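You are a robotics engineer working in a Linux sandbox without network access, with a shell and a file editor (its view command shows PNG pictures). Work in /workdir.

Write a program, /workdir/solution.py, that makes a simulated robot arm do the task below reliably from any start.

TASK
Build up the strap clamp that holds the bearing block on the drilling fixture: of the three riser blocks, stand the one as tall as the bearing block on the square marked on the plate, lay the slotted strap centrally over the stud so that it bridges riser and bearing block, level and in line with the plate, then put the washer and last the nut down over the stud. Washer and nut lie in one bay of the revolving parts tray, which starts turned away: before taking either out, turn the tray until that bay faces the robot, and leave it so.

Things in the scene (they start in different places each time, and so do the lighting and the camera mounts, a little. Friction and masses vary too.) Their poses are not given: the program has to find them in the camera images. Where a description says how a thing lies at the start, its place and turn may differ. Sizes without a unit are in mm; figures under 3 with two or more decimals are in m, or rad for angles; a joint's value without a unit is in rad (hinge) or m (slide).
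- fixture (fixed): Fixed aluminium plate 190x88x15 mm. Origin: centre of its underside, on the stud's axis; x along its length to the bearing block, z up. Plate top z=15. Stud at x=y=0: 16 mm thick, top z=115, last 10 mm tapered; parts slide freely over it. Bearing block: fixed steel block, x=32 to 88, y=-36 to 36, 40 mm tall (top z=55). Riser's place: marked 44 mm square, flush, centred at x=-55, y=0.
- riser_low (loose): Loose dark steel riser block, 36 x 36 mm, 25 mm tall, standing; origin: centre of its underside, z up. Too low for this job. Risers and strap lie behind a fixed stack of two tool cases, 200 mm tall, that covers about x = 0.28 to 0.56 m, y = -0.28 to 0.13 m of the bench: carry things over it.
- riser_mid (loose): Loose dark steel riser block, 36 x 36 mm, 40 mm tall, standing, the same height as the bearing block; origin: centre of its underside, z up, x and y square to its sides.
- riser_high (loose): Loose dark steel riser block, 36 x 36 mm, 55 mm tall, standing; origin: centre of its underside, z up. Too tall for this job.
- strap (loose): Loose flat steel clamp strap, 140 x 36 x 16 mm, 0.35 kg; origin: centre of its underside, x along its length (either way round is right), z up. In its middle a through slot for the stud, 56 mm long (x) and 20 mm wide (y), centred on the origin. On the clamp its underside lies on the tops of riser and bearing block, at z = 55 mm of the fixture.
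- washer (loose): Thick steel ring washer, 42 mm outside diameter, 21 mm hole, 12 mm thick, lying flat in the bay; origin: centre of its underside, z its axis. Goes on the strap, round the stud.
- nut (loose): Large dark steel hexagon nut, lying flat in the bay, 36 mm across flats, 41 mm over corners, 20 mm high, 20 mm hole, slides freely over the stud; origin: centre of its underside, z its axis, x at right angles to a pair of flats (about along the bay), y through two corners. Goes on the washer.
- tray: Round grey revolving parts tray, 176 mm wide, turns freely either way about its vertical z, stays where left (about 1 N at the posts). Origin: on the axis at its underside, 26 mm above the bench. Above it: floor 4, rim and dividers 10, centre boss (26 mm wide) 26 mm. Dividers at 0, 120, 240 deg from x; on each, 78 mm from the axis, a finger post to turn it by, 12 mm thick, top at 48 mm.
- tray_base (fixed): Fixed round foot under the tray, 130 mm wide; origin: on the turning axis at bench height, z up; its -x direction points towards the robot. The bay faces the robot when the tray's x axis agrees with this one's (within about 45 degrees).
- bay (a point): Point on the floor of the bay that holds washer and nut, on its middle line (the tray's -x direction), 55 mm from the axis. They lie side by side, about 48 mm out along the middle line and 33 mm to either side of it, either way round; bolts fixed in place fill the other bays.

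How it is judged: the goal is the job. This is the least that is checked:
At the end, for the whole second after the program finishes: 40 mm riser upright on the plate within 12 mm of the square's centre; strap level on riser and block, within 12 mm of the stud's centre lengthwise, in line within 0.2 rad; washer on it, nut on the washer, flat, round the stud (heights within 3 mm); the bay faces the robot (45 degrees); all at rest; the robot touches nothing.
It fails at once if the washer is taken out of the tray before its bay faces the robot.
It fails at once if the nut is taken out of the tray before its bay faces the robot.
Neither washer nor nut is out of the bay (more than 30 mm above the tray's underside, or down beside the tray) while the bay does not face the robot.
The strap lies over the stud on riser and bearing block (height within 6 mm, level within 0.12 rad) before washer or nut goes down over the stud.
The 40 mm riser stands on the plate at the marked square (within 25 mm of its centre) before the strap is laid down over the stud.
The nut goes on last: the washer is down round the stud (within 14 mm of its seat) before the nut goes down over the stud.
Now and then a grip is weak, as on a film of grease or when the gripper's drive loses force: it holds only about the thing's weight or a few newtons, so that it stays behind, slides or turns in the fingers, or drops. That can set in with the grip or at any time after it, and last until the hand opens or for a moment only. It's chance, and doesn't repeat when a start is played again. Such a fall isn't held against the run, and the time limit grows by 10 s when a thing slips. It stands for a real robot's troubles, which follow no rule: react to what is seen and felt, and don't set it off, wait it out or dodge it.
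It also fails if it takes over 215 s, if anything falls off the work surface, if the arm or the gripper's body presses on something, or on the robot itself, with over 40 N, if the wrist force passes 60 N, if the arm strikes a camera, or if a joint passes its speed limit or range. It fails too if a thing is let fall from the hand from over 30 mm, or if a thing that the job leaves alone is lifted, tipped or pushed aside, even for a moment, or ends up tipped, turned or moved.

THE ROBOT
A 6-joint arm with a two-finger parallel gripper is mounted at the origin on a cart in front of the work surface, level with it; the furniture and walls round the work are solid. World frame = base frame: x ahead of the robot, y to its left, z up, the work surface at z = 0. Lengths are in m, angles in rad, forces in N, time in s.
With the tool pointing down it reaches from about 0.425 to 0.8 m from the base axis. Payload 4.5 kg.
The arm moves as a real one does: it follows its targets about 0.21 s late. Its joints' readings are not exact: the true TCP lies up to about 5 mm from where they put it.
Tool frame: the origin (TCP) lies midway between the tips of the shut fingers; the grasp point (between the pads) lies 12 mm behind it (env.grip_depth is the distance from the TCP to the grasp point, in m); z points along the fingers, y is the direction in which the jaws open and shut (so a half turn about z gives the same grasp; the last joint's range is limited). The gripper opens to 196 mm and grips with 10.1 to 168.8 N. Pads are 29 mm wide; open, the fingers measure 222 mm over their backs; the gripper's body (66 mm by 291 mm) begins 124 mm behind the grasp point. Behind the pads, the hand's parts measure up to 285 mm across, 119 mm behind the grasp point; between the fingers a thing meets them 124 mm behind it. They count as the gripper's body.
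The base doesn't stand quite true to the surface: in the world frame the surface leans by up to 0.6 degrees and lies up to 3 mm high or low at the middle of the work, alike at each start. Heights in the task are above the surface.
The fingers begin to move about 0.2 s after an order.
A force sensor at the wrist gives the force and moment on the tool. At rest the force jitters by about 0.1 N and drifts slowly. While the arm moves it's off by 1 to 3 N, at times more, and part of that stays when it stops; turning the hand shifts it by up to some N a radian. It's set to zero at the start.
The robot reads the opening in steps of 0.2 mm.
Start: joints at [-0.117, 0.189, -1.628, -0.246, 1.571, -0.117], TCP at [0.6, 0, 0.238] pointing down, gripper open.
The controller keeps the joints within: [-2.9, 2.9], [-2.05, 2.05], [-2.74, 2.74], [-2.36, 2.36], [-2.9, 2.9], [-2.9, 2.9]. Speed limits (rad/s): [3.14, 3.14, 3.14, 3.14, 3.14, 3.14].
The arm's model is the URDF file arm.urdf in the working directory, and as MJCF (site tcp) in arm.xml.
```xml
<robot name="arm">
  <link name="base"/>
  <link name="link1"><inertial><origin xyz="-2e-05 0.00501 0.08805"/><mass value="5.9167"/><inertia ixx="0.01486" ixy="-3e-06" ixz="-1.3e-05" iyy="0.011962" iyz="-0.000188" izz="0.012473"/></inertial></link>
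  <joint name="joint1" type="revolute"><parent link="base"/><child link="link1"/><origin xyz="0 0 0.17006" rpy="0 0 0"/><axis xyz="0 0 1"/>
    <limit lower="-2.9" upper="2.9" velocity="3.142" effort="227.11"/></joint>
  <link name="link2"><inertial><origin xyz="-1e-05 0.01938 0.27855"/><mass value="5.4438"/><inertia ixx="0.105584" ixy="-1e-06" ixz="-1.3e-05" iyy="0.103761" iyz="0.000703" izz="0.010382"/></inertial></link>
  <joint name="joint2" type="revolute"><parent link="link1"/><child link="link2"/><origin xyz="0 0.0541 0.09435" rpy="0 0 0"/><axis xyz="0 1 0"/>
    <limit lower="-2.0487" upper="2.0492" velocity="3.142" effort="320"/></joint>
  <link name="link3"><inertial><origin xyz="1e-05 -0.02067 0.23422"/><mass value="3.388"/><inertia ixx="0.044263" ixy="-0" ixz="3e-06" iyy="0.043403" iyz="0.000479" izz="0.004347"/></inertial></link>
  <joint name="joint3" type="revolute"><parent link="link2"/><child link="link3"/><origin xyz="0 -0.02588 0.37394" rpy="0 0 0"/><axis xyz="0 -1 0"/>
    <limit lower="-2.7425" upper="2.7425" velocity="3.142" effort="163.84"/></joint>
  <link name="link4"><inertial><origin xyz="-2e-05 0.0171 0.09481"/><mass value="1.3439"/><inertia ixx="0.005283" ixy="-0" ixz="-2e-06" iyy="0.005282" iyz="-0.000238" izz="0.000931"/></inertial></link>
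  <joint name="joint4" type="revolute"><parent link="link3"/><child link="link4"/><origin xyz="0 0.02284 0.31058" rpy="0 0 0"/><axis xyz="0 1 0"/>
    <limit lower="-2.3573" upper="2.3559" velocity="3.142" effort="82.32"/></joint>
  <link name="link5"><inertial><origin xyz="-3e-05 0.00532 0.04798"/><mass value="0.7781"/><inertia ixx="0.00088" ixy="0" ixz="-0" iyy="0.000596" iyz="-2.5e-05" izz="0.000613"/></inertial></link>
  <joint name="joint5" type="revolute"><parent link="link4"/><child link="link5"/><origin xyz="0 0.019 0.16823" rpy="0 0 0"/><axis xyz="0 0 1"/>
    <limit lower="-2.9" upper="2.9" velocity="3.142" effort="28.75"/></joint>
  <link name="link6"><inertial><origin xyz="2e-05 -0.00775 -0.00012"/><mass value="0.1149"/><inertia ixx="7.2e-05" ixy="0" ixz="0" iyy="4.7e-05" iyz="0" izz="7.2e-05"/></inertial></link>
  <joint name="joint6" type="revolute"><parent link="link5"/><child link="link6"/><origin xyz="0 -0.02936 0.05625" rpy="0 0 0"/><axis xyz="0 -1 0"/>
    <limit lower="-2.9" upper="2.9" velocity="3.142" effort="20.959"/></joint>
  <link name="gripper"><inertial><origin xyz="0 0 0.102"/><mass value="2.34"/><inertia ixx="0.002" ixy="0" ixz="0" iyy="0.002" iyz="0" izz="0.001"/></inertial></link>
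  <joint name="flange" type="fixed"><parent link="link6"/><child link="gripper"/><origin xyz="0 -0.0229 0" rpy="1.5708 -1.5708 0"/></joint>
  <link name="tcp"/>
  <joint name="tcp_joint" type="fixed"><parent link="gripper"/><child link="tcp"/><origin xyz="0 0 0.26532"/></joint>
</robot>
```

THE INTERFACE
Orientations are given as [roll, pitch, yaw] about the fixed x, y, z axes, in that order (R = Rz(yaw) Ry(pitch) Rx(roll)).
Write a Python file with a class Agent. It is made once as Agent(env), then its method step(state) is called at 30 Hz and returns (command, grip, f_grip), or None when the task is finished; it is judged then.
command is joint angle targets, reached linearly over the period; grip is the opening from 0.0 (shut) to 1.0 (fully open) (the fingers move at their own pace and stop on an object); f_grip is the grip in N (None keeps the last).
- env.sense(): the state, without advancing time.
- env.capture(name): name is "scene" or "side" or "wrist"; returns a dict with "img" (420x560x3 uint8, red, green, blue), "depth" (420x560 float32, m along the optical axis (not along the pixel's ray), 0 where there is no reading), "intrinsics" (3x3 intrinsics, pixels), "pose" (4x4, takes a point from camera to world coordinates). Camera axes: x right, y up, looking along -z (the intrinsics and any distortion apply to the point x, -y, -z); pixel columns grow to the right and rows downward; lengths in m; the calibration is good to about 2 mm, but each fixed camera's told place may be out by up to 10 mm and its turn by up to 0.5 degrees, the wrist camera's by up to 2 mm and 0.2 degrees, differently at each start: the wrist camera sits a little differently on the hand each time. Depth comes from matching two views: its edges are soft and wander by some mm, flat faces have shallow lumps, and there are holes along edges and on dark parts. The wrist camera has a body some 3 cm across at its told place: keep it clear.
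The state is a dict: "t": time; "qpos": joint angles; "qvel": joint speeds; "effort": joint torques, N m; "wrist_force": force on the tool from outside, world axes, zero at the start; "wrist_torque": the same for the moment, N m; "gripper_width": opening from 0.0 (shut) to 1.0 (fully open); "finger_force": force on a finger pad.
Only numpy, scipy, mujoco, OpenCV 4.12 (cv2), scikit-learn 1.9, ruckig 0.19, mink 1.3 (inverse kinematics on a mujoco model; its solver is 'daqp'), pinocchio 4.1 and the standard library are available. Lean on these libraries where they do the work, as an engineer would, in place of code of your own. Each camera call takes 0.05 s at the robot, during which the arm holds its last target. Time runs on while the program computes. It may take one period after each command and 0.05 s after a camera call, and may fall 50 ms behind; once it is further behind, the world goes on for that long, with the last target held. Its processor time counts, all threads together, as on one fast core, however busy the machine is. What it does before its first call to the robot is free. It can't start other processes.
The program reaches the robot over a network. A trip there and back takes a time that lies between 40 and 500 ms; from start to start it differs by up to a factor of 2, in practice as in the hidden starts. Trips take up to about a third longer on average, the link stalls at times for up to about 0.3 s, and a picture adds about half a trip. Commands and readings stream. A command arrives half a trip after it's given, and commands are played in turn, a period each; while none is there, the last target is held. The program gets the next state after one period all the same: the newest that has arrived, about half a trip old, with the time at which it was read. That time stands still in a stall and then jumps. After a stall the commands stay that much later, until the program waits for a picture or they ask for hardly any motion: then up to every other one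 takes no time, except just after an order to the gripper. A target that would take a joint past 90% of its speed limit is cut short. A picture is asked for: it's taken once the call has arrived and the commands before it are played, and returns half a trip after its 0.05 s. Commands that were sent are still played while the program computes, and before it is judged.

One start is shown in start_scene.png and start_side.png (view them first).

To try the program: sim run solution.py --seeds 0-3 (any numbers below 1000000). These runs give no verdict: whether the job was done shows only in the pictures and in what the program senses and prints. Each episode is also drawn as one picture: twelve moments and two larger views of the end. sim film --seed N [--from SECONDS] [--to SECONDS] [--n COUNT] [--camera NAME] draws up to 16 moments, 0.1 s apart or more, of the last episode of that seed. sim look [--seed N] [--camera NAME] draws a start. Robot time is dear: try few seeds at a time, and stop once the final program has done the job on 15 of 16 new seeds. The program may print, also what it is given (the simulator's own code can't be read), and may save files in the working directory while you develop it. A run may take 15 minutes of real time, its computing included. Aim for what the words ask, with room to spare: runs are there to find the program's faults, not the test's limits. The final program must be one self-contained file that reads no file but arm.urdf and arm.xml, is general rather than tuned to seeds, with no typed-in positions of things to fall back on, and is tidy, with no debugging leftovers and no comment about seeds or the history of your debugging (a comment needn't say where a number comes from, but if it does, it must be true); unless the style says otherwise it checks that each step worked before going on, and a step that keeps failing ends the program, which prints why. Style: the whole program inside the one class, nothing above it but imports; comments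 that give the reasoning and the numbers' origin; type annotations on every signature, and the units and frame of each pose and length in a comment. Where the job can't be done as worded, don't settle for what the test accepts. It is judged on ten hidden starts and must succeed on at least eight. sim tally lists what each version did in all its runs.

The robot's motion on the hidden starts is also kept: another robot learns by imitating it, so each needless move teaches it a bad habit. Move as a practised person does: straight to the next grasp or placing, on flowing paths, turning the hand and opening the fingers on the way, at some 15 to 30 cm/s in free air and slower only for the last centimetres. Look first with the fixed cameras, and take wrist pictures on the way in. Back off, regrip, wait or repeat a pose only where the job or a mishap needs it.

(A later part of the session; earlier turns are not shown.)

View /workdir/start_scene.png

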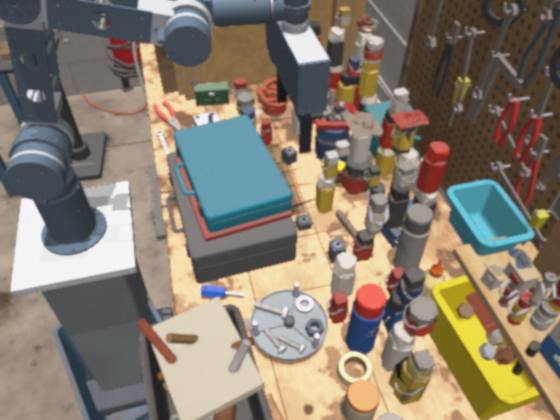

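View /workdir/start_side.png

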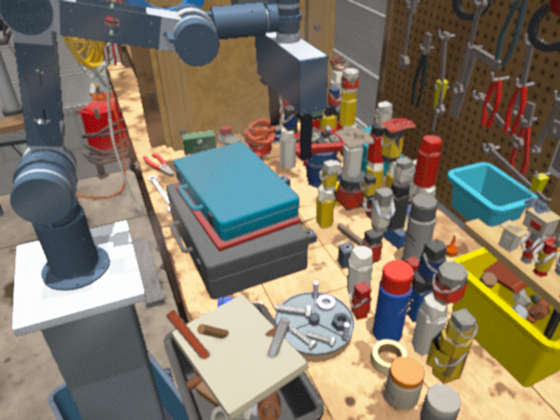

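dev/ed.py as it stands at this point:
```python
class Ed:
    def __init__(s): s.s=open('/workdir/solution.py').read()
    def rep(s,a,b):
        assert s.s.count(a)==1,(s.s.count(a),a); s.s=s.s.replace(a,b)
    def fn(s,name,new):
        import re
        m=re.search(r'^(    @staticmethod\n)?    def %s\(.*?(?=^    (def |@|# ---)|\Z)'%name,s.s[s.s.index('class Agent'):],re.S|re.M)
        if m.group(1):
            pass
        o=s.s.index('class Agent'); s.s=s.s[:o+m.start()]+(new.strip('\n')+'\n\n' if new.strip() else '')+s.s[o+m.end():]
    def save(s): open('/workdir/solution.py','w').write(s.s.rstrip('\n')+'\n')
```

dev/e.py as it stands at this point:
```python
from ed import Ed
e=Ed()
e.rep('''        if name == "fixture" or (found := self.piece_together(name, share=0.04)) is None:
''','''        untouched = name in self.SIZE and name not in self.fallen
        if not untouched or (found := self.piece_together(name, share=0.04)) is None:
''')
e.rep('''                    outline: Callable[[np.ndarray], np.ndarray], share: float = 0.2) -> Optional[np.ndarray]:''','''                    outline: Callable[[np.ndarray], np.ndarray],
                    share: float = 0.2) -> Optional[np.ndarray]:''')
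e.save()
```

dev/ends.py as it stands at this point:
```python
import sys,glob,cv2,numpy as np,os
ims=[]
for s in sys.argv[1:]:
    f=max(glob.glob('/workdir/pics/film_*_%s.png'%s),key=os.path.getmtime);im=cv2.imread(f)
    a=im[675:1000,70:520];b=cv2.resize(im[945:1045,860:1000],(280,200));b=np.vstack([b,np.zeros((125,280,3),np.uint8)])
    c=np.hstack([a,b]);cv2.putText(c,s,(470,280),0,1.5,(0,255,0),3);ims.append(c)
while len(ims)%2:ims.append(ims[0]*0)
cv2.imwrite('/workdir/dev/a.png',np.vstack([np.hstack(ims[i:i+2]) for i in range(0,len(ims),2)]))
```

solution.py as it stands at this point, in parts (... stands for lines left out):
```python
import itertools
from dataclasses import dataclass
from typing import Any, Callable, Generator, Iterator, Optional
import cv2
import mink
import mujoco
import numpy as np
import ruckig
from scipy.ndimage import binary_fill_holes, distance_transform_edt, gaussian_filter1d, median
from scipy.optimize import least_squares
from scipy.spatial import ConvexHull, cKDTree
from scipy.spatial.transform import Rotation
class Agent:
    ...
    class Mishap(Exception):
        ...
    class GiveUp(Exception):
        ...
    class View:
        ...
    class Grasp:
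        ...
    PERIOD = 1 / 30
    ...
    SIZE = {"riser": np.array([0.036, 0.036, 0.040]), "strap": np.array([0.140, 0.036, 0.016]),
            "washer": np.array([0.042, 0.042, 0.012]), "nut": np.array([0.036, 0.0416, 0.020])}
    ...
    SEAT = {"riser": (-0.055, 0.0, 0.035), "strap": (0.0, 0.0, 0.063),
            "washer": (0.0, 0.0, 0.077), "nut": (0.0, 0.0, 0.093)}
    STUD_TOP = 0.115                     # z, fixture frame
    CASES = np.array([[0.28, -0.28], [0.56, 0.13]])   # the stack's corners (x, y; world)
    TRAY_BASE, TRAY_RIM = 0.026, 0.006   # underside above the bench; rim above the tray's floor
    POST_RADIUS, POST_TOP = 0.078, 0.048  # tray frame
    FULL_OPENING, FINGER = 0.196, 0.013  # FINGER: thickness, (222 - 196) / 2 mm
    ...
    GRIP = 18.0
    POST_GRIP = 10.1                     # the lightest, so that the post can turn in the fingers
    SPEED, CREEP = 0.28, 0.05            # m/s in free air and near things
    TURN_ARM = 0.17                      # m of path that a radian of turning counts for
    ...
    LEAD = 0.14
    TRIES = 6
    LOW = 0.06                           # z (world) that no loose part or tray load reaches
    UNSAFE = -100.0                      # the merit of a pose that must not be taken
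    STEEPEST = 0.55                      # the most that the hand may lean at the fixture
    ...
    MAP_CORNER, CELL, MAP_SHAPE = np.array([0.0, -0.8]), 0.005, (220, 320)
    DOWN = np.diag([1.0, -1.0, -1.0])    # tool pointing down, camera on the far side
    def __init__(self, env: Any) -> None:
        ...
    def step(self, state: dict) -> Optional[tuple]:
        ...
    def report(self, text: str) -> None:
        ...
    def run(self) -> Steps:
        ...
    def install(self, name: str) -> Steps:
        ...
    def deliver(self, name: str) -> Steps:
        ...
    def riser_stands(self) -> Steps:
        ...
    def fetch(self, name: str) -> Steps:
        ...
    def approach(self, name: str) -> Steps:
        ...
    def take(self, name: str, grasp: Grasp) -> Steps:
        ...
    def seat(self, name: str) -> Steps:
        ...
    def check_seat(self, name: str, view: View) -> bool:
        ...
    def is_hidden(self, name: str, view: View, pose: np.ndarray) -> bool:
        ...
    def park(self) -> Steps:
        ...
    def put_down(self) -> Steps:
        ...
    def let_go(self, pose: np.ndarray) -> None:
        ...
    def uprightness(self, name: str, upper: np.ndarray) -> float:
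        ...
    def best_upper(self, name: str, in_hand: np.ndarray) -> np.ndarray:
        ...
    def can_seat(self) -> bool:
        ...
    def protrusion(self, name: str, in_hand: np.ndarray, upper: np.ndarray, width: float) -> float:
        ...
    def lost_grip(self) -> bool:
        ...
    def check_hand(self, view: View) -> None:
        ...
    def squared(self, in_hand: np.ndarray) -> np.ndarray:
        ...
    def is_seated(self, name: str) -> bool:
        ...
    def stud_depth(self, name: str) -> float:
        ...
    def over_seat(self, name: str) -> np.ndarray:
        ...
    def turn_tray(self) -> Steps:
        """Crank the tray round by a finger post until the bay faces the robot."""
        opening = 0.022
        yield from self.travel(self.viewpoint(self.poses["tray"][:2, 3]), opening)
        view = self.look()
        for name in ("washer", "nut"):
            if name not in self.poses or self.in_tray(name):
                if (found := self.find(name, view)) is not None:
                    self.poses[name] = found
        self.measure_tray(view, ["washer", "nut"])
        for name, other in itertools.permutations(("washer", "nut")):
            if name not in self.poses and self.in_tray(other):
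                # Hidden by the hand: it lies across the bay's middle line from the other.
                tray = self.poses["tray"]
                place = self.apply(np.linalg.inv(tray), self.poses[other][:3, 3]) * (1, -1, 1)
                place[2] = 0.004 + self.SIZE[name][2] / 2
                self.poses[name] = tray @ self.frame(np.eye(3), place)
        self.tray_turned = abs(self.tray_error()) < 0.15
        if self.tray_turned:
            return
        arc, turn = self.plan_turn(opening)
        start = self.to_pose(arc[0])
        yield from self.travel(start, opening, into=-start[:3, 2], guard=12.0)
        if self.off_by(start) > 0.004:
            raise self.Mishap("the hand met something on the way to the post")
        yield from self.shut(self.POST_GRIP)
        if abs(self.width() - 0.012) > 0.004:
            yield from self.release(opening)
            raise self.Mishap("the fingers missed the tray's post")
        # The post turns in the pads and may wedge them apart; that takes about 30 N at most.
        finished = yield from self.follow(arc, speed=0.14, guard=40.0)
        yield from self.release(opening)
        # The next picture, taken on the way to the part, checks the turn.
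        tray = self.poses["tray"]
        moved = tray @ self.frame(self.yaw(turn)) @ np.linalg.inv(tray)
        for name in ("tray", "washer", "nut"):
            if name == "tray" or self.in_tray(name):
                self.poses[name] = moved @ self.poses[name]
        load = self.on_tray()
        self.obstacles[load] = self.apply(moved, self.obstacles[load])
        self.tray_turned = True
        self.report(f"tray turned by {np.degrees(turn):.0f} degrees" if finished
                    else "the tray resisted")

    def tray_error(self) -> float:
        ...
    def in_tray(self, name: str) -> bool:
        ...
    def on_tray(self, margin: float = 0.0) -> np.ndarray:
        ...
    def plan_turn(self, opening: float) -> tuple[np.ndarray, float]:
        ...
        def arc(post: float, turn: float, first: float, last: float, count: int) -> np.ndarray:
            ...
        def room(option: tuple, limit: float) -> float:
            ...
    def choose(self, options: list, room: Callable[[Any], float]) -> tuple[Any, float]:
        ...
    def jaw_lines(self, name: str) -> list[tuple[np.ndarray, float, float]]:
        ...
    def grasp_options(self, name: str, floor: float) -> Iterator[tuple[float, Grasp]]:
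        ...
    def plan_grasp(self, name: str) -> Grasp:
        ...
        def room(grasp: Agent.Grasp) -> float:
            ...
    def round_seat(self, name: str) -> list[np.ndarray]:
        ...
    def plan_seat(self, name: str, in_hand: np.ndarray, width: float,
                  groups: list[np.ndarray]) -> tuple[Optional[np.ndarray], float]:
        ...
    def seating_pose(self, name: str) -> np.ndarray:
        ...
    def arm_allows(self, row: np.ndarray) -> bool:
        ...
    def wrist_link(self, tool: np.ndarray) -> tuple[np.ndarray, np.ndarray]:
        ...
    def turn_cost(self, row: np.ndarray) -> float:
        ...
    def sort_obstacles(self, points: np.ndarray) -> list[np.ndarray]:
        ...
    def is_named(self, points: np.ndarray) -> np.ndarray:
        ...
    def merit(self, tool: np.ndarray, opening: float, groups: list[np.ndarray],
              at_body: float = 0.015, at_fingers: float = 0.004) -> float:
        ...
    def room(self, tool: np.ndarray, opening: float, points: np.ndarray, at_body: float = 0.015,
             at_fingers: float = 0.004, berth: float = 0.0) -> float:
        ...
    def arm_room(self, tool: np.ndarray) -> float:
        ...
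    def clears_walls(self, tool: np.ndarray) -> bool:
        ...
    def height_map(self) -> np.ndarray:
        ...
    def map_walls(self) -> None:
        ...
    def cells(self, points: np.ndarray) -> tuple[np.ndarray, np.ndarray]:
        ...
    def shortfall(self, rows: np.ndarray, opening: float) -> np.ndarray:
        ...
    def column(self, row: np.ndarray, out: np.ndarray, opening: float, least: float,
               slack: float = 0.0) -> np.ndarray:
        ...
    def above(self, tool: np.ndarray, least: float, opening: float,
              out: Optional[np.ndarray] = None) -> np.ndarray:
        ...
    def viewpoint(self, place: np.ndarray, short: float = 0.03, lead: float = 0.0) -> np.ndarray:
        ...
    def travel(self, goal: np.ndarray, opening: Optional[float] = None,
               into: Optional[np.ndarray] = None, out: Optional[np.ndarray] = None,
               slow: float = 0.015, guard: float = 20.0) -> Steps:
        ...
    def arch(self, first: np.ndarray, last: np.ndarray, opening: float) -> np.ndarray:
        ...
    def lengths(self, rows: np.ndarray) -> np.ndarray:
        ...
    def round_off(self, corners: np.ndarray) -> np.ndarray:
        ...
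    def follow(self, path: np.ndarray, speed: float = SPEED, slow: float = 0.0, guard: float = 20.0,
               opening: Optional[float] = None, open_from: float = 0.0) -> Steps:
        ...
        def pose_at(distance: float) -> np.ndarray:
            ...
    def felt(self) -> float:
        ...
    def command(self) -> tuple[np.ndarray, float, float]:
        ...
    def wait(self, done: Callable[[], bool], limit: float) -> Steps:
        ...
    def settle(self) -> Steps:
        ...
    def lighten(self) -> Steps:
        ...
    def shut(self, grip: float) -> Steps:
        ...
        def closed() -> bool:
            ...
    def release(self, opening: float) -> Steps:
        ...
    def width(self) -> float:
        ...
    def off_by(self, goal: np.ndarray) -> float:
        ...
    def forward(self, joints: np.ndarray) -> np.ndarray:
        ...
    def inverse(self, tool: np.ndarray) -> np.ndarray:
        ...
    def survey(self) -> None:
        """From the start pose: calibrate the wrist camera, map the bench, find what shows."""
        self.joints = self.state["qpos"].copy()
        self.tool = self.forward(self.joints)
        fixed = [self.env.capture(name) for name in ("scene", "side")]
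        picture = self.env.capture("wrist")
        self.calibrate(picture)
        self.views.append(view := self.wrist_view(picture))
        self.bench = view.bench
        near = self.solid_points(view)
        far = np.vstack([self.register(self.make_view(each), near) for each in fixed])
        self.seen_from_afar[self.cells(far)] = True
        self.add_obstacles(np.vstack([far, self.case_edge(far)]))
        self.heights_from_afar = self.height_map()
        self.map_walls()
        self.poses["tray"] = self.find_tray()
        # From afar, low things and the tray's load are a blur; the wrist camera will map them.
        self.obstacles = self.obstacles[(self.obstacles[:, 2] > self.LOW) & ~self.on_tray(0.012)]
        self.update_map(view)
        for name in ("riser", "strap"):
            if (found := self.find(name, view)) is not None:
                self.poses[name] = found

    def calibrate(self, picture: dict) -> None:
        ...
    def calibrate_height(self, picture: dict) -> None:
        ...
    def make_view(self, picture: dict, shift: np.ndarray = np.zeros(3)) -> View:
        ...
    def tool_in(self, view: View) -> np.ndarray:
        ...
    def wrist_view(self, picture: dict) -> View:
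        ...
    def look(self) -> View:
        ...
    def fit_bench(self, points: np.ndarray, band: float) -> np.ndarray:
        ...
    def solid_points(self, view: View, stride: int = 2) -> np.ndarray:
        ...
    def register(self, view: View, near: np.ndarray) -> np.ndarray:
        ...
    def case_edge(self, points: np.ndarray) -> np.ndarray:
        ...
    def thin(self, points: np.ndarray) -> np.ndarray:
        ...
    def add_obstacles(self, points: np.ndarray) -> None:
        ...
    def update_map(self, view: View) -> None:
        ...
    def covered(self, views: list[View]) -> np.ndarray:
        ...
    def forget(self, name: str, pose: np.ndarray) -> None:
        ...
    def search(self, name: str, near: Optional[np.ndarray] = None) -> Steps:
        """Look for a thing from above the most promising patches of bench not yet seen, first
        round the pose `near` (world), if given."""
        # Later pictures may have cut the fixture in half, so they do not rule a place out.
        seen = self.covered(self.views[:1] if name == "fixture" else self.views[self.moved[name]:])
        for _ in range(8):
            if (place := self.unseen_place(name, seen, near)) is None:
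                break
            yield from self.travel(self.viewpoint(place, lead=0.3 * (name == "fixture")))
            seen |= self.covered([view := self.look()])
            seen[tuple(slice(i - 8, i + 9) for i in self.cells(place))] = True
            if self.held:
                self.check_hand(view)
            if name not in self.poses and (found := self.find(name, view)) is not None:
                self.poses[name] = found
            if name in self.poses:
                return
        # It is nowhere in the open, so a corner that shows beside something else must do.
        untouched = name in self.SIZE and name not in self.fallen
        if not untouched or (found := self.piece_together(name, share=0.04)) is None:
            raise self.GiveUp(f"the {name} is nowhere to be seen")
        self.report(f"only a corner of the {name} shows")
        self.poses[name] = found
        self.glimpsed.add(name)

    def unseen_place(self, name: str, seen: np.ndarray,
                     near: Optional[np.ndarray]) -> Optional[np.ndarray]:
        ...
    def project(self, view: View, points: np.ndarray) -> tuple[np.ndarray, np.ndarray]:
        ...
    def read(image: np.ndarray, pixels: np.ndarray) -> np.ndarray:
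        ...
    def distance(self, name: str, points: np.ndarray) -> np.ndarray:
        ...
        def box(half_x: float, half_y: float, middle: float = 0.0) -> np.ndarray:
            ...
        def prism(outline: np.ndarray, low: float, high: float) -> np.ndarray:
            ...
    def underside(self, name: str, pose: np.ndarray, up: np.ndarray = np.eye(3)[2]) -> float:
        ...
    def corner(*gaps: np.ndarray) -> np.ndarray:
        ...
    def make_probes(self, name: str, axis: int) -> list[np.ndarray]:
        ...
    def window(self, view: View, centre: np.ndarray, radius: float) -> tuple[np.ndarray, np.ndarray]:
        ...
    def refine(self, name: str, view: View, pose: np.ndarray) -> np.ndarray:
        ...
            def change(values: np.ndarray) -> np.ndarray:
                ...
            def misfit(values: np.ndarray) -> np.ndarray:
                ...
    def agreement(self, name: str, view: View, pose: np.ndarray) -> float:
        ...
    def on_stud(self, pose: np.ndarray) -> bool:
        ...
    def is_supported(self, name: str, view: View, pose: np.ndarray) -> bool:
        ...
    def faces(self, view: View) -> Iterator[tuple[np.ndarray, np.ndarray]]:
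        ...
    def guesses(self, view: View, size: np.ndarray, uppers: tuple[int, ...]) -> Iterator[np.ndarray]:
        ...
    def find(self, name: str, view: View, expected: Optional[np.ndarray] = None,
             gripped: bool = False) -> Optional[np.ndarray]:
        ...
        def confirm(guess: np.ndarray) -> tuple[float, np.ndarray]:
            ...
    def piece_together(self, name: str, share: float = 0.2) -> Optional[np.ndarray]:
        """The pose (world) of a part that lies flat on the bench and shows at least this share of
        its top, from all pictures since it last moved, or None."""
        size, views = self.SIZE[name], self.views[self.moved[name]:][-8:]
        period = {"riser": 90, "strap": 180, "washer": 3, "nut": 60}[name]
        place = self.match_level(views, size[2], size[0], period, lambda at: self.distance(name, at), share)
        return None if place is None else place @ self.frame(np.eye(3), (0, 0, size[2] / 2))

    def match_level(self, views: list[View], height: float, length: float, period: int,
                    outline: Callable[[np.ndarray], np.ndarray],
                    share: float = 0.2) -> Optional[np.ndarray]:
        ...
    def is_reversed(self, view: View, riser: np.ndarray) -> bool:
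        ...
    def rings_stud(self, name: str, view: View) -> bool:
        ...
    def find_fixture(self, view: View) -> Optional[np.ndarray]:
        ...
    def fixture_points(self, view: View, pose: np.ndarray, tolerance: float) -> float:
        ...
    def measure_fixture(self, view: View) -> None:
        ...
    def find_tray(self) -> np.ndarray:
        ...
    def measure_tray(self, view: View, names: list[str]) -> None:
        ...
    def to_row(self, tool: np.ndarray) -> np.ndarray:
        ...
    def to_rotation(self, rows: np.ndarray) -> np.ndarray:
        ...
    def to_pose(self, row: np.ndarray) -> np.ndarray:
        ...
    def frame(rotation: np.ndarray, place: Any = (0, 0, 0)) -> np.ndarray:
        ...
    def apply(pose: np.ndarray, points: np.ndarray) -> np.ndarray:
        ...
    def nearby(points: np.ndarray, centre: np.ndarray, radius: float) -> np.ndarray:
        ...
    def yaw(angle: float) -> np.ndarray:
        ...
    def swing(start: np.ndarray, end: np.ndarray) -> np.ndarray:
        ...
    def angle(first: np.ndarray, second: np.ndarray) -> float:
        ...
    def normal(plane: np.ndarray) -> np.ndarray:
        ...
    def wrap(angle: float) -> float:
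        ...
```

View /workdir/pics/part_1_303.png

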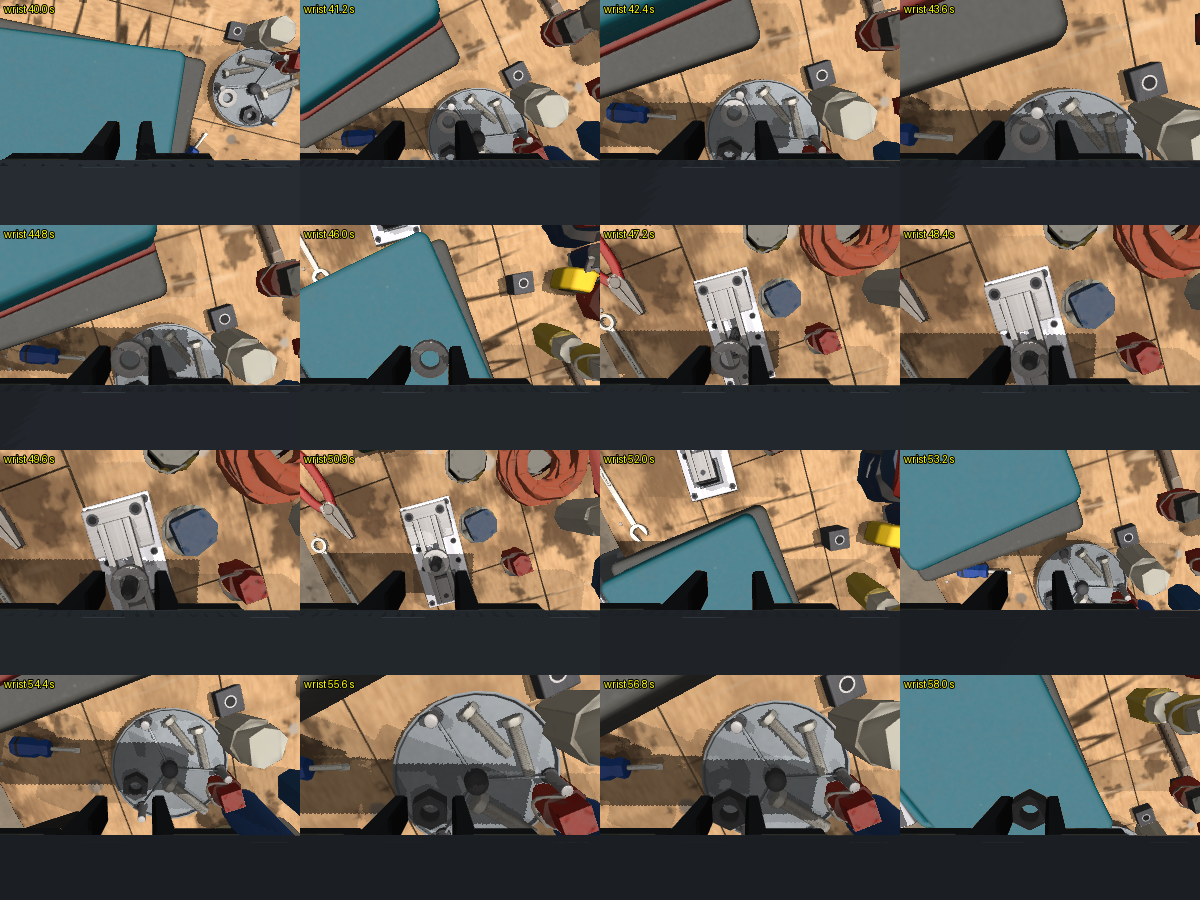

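```bash
cd /workdir; sim film --seed 303 --from 25 --to 40 --n 16 --camera wrist; sim film --seed 304 --from 27.5 --to 42.5 --n 16 --camera wrist; python -c "
import cv2,glob,os,numpy as np
f=sorted(glob.glob('pics/part_*'),key=os.path.getmtime)[-2:];cv2.imwrite('dev/a.png',np.vstack([cv2.imread(x) for x in f]))"
```

View /workdir/dev/a.png

```text
picture: /workdir/pics/part_2_303.png
picture: /workdir/pics/part_3_304.png
```

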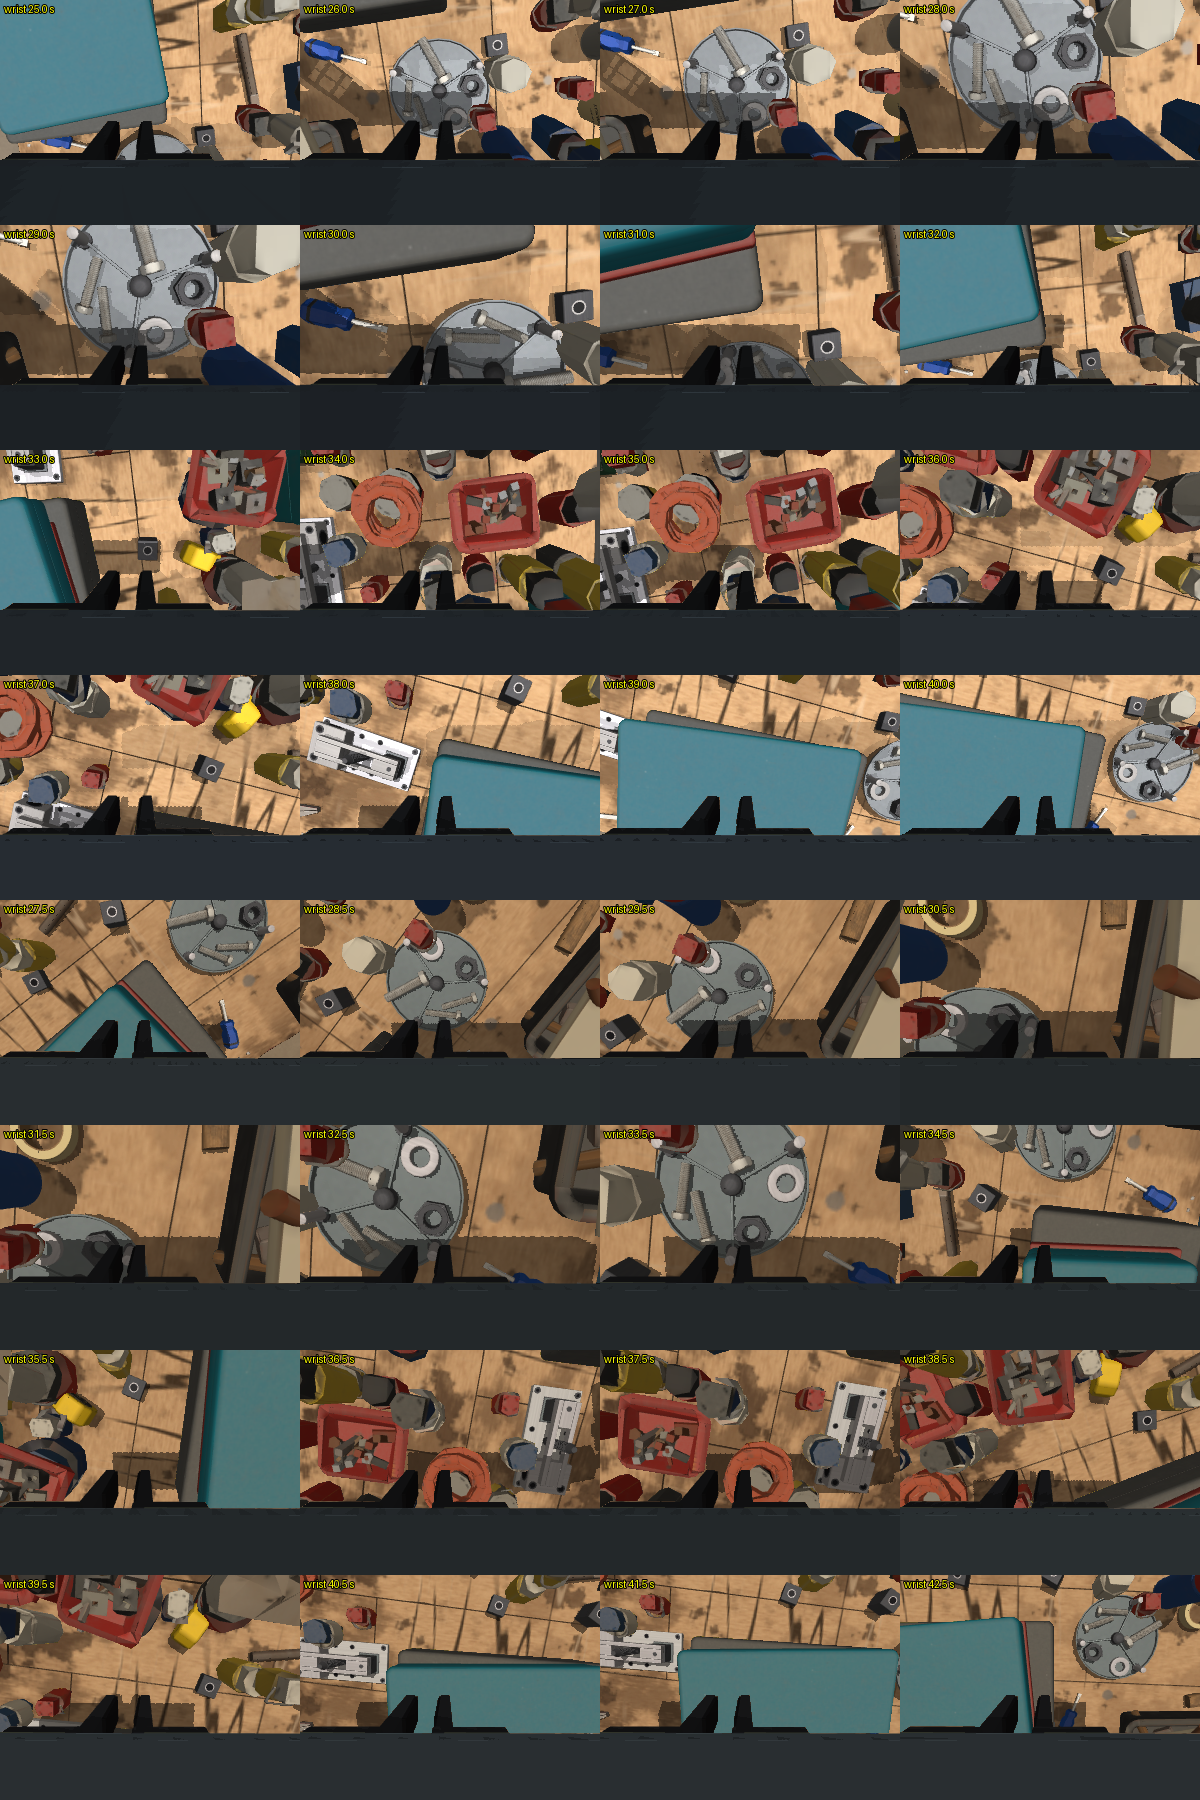

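```bash
cd /workdir/dev; cat > e.py <<'E'
from ed import Ed
e=Ed()
e.rep('''        size, views = self.SIZE[name], self.views[self.moved[name]:][-8:]
        period = {"riser": 90, "strap": 180, "washer": 3, "nut": 60}[name]
''','''        if name not in ("riser", "strap"):    # bits of scrap would pass for part of a washer or nut
            return None
        size, views = self.SIZE[name], self.views[self.moved[name]:][-8:]
        period = 90 if name == "riser" else 180
''')
e.rep('''        untouched = name in self.SIZE and name not in self.fallen
        if not untouched or (found''','''        if name in self.fallen or (found''')
e.rep('''                if (found := self.find(name, view)) is not None:
                    self.poses[name] = found
        self.measure_tray''','''                found = self.find(name, view)
                if found is not None and np.linalg.norm((found - self.poses["tray"])[:3, 3]) < 0.088:
                    self.poses[name] = found
        self.measure_tray''')
e.rep("# Hidden by the hand: it lies across","# Hidden by the hand or a bottle: it lies across")
e.save()
E
python e.py; cd ..; awk 'length>108{print NR": "length": "$0}' solution.py; md5sum solution.py; sim run solution.py --seeds 400-407 | grep -v -E "drawn|riser is in|strap is in"; python dev/ends.py 400 401 402 403 404 405 406 407
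```

View /workdir/dev/a.png

```text
b4fd70d730cc911dbfaa0b55a0ea0381  solution.py
seed 400: ran (58.37 s, 3.05 s of it while the program computed)
  peaks (forces smoothed over 0.04 s; joint_speed as a share of its limit): {'wrist_N': 29.76, 'joint_speed': 0.36}
  printed:
      32.5 s  tray turned by -185 degrees
      43.6 s  washer is in place
      56.8 s  nut is in place
      56.8 s  the clamp is built
seed 401: ran (56.63 s, 3.27 s of it while the program computed)
  peaks (forces smoothed over 0.04 s; joint_speed as a share of its limit): {'wrist_N': 13.51, 'joint_speed': 0.54}
  printed:
      30.5 s  tray turned by 148 degrees
      31.8 s  no grasp of the washer keeps well clear of the clutter: going in slowly
      41.6 s  washer is in place
      55.1 s  nut is in place
      55.1 s  the clamp is built
seed 402: ran (57.48 s, 2.02 s of it while the program computed)
  peaks (forces smoothed over 0.04 s; joint_speed as a share of its limit): {'wrist_N': 30.74, 'joint_speed': 0.38}
  printed:
       2.4 s  no grasp of the riser keeps well clear of the clutter: going in slowly
      31.9 s  tray turned by 139 degrees
      43.2 s  washer is in place
      55.9 s  nut is in place
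      55.9 s  the clamp is built
seed 403: ran (56.27 s, 1.94 s of it while the program computed)
  peaks (forces smoothed over 0.04 s; joint_speed as a share of its limit): {'wrist_N': 29.68, 'joint_speed': 0.41}
  printed:
      30.8 s  tray turned by 171 degrees
      42.1 s  washer is in place
      54.7 s  nut is in place
      54.7 s  the clamp is built
seed 404: ran (58.6 s, 2.33 s of it while the program computed)
  peaks (forces smoothed over 0.04 s; joint_speed as a share of its limit): {'wrist_N': 29.11, 'joint_speed': 0.4}
  printed:
       5.2 s  riser: it slipped from the fingers
      18.0 s  no grasp of the strap keeps well clear of the clutter: going in slowly
      34.5 s  tray turned by -134 degrees
      44.7 s  washer is in place
      57.1 s  nut is in place
      57.1 s  the clamp is built
seed 405: ran (63.12 s, 2.74 s of it while the program computed)
  peaks (forces smoothed over 0.04 s; joint_speed as a share of its limit): {'wrist_N': 29.65, 'joint_speed': 0.6}
  printed:
       7.5 s  riser: it sits awkwardly in the fingers
       7.5 s  riser cannot be seated as it is held: setting it down to regrip
      38.3 s  tray turned by -167 degrees
      48.8 s  washer is in place
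      61.6 s  nut is in place
      61.6 s  the clamp is built
seed 406: ran (63.91 s, 2.29 s of it while the program computed)
  peaks (forces smoothed over 0.04 s; joint_speed as a share of its limit): {'wrist_N': 30.6, 'joint_speed': 0.42}
  printed:
       2.1 s  no grasp of the riser keeps well clear of the clutter: going in slowly
       8.4 s  riser: it sits awkwardly in the fingers
       8.4 s  riser cannot be seated as it is held: setting it down to regrip
      39.9 s  tray turned by -119 degrees
      50.2 s  washer is in place
      62.4 s  nut is in place
      62.4 s  the clamp is built
seed 407: ran (56.28 s, 2.96 s of it while the program computed)
  peaks (forces smoothed over 0.04 s; joint_speed as a share of its limit): {'wrist_N': 29.95, 'joint_speed': 0.4}
  printed:
       5.5 s  riser: it slipped from the fingers
      16.1 s  no grasp of the strap keeps well clear of the clutter: going in slowly
      32.2 s  tray turned by -114 degrees
      42.7 s  washer is in place
      54.7 s  nut is in place
      54.7 s  the clamp is built
8 run
```

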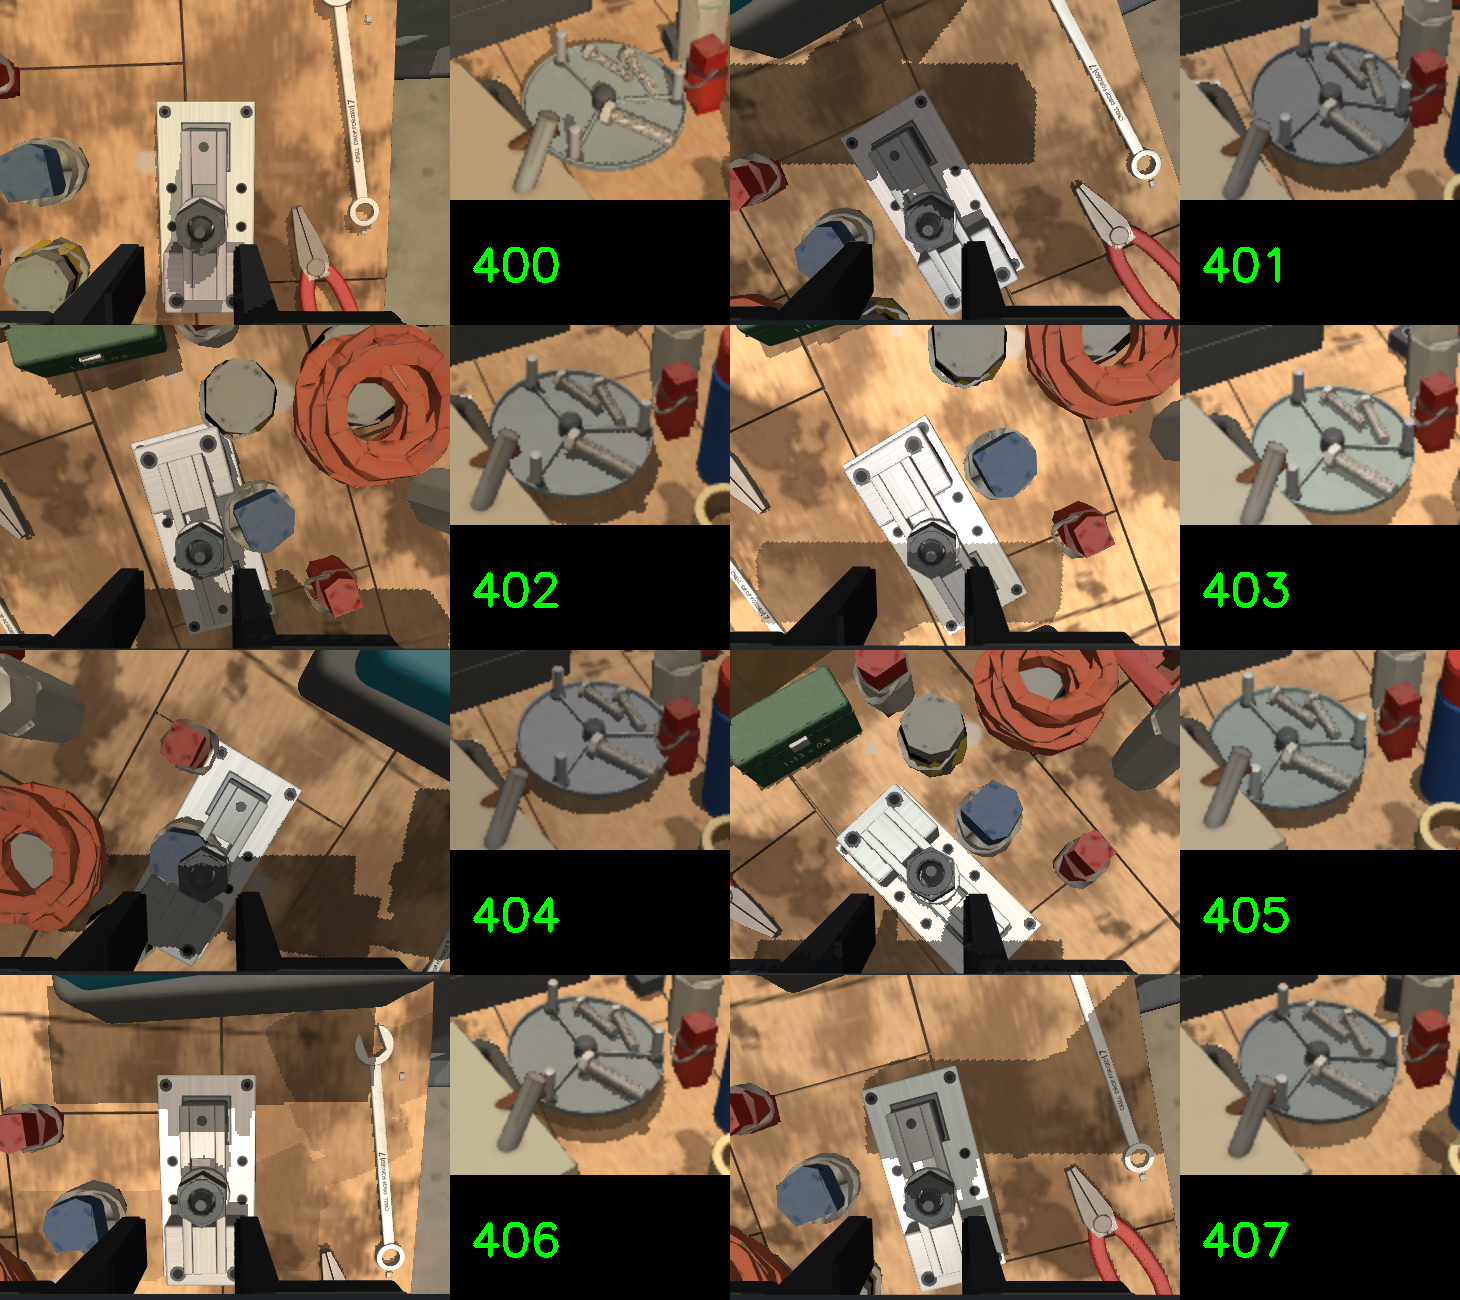

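```bash
cd /workdir; md5sum solution.py; sim run solution.py --seeds 408-415 | grep -v -E "drawn|riser is in|strap is in"; python dev/ends.py 408 409 410 411 412 413 414 415; sim tally
```

View /workdir/dev/a.png

```text
b4fd70d730cc911dbfaa0b55a0ea0381  solution.py
seed 408: ran (62.31 s, 2.21 s of it while the program computed)
  peaks (forces smoothed over 0.04 s; joint_speed as a share of its limit): {'wrist_N': 16.13, 'joint_speed': 0.55}
  printed:
      14.3 s  no grasp of the strap keeps well clear of the clutter: going in slowly
      36.2 s  tray turned by 140 degrees
      47.5 s  washer is in place
      60.7 s  nut is in place
      60.7 s  the clamp is built
seed 409: ran (56.22 s, 2.18 s of it while the program computed)
  peaks (forces smoothed over 0.04 s; joint_speed as a share of its limit): {'wrist_N': 29.18, 'joint_speed': 0.37}
  printed:
       2.3 s  no grasp of the riser keeps well clear of the clutter: going in slowly
      31.8 s  tray turned by -149 degrees
      42.5 s  washer is in place
      54.7 s  nut is in place
      54.7 s  the clamp is built
seed 410: ran (56.62 s, 3.12 s of it while the program computed)
  peaks (forces smoothed over 0.04 s; joint_speed as a share of its limit): {'wrist_N': 29.32, 'joint_speed': 0.45}
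  printed:
      13.7 s  no grasp of the strap keeps well clear of the clutter: going in slowly
      32.9 s  tray turned by 155 degrees
      42.9 s  washer is in place
      55.1 s  nut is in place
      55.1 s  the clamp is built
seed 411: ran (57.28 s, 2.15 s of it while the program computed)
  peaks (forces smoothed over 0.04 s; joint_speed as a share of its limit): {'wrist_N': 31.28, 'joint_speed': 0.5}
  printed:
      13.3 s  no grasp of the strap keeps well clear of the clutter: going in slowly
      32.5 s  tray turned by -127 degrees
      43.6 s  washer is in place
      55.7 s  nut is in place
      55.7 s  the clamp is built
seed 412: ran (58.08 s, 2.88 s of it while the program computed)
  peaks (forces smoothed over 0.04 s; joint_speed as a share of its limit): {'wrist_N': 30.11, 'joint_speed': 0.45}
  printed:
      29.4 s  tray turned by -134 degrees
      34.0 s  washer: it slipped from the fingers
      44.2 s  washer is in place
      56.5 s  nut is in place
      56.5 s  the clamp is built
seed 413: ran (57.81 s, 1.86 s of it while the program computed)
  peaks (forces smoothed over 0.04 s; joint_speed as a share of its limit): {'wrist_N': 18.68, 'joint_speed': 0.51}
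  printed:
      31.6 s  tray turned by 175 degrees
      42.3 s  washer is in place
      56.2 s  nut is in place
      56.2 s  the clamp is built
seed 414: ran (56.11 s, 2.41 s of it while the program computed)
  peaks (forces smoothed over 0.04 s; joint_speed as a share of its limit): {'wrist_N': 26.27, 'joint_speed': 0.36}
  printed:
       2.7 s  no grasp of the riser keeps well clear of the clutter: going in slowly
      15.6 s  no grasp of the strap keeps well clear of the clutter: going in slowly
      31.2 s  tray turned by -132 degrees
      41.7 s  washer is in place
      54.6 s  nut is in place
      54.6 s  the clamp is built
seed 415: ran (59.21 s, 3.1 s of it while the program computed)
  peaks (forces smoothed over 0.04 s; joint_speed as a share of its limit): {'wrist_N': 28.32, 'joint_speed': 0.5}
  printed:
      13.9 s  no grasp of the strap keeps well clear of the clutter: going in slowly
      33.7 s  tray turned by -113 degrees
      44.6 s  washer is in place
      57.6 s  nut is in place
      57.6 s  the clamp is built
8 run
versions 1-14: 45 runs
version 15, dev/_run.py: 4 runs, on seeds 35-38; peak wrist force 30 N, highest fall 173 mm, largest shift of a thing to be left alone 24 mm
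version 16, dev/_run.py: 1 runs, on seeds 38; peak wrist force 30 N, highest fall 1 mm, largest shift of a thing to be left alone 0 mm
version 17, dev/_run.py: 4 runs, on seeds 39-42; peak wrist force 30 N, highest fall 184 mm, largest shift of a thing to be left alone 0 mm
version 18, dev/_run.py: 4 runs, on seeds 43-46; peak wrist force 30 N, highest fall 184 mm, largest shift of a thing to be left alone 0 mm
version 19, solution.py: 8 runs, on seeds 100-107; peak wrist force 73 N, highest fall 0 mm, largest shift of a thing to be left alone 0 mm
version 20, dev/_run.py: 1 runs, on seeds 106; peak wrist force 5 N, highest fall 0 mm, largest shift of a thing to be left alone 0 mm
version 21, dev/_run.py: 1 runs, on seeds 106; peak wrist force 15 N, highest fall 0 mm, largest shift of a thing to be left alone 0 mm
version 22, solution.py: 8 runs, on seeds 200-207; peak wrist force 31 N, highest fall 2 mm, largest shift of a thing to be left alone 0 mm
version 23, dev/_run.py: 1 runs, on seeds 206; peak wrist force 2 N, highest fall 0 mm, largest shift of a thing to be left alone 0 mm
version 24, dev/_run.py: 1 runs, on seeds 206; peak wrist force 19 N, highest fall 0 mm, largest shift of a thing to be left alone 0 mm
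version 25, solution.py: 8 runs, on seeds 300-307; peak wrist force 31 N, highest fall 1 mm, largest shift of a thing to be left alone 0 mm
version 26, solution.py as it stands: 16 runs, on seeds 400-415; peak wrist force 31 N, highest fall 1 mm, largest shift of a thing to be left alone 0 mm
```

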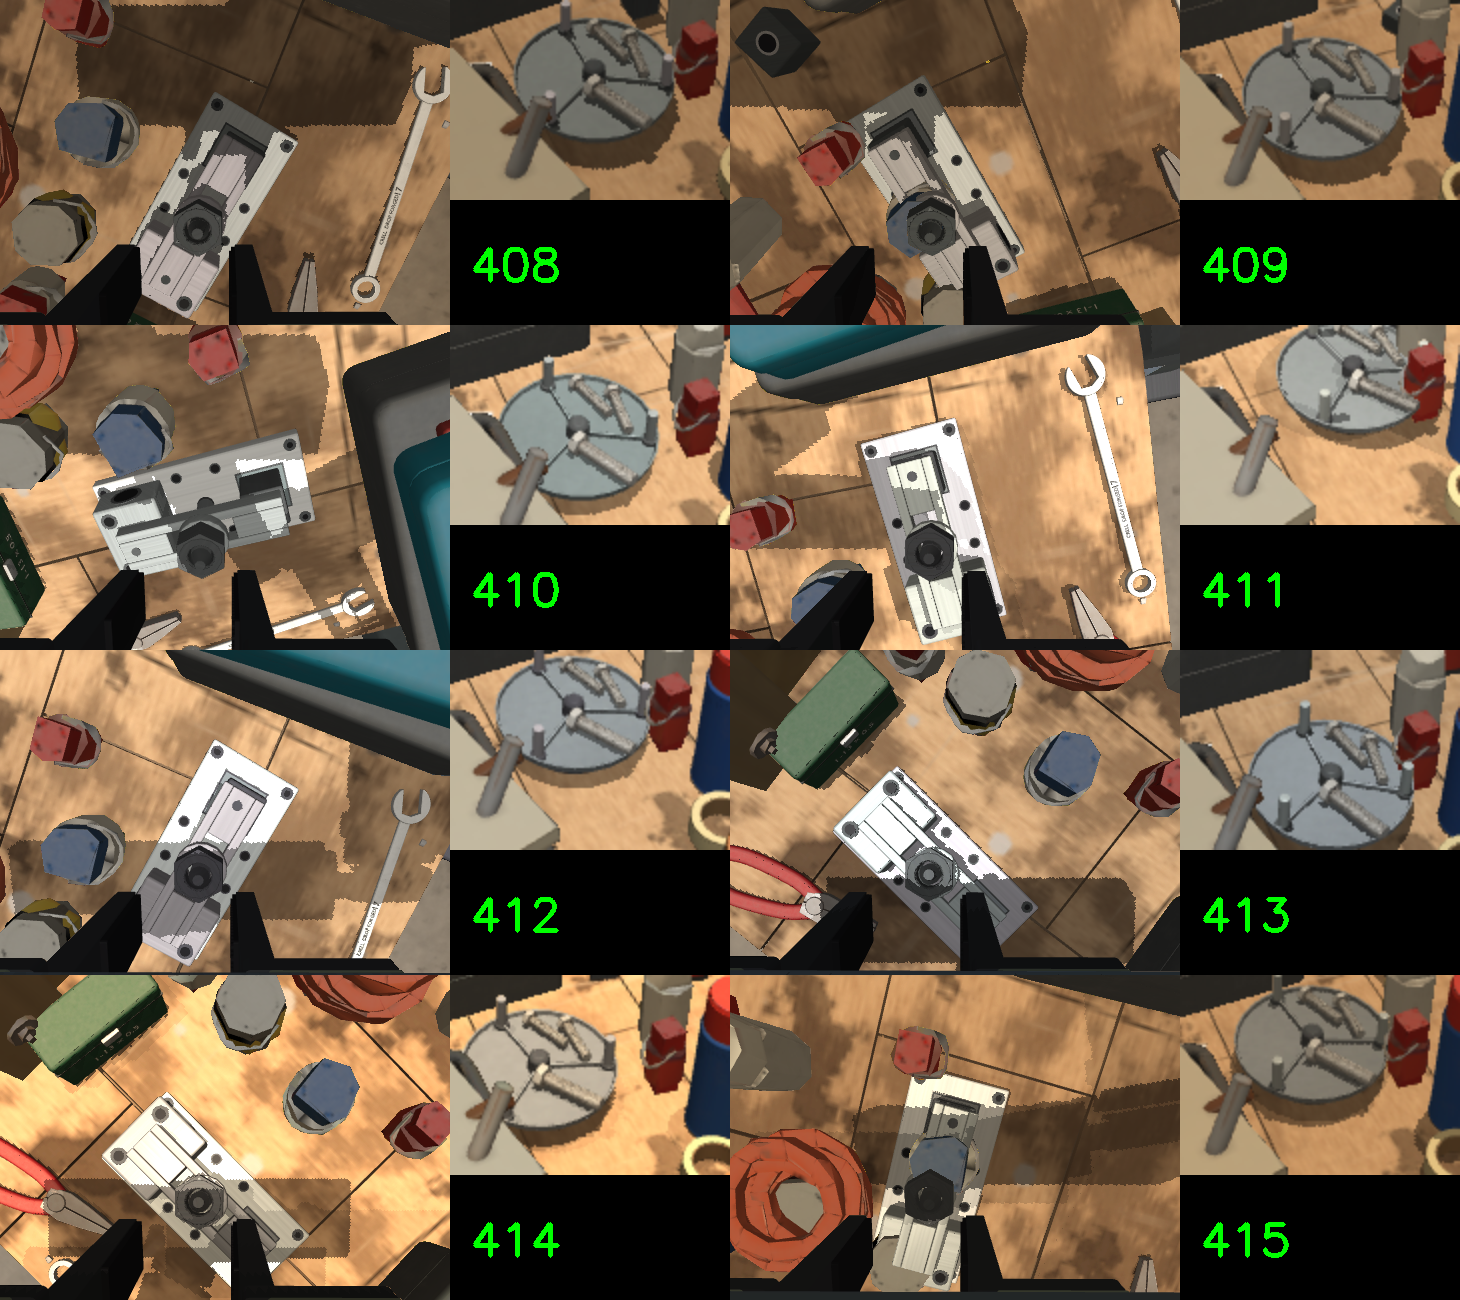

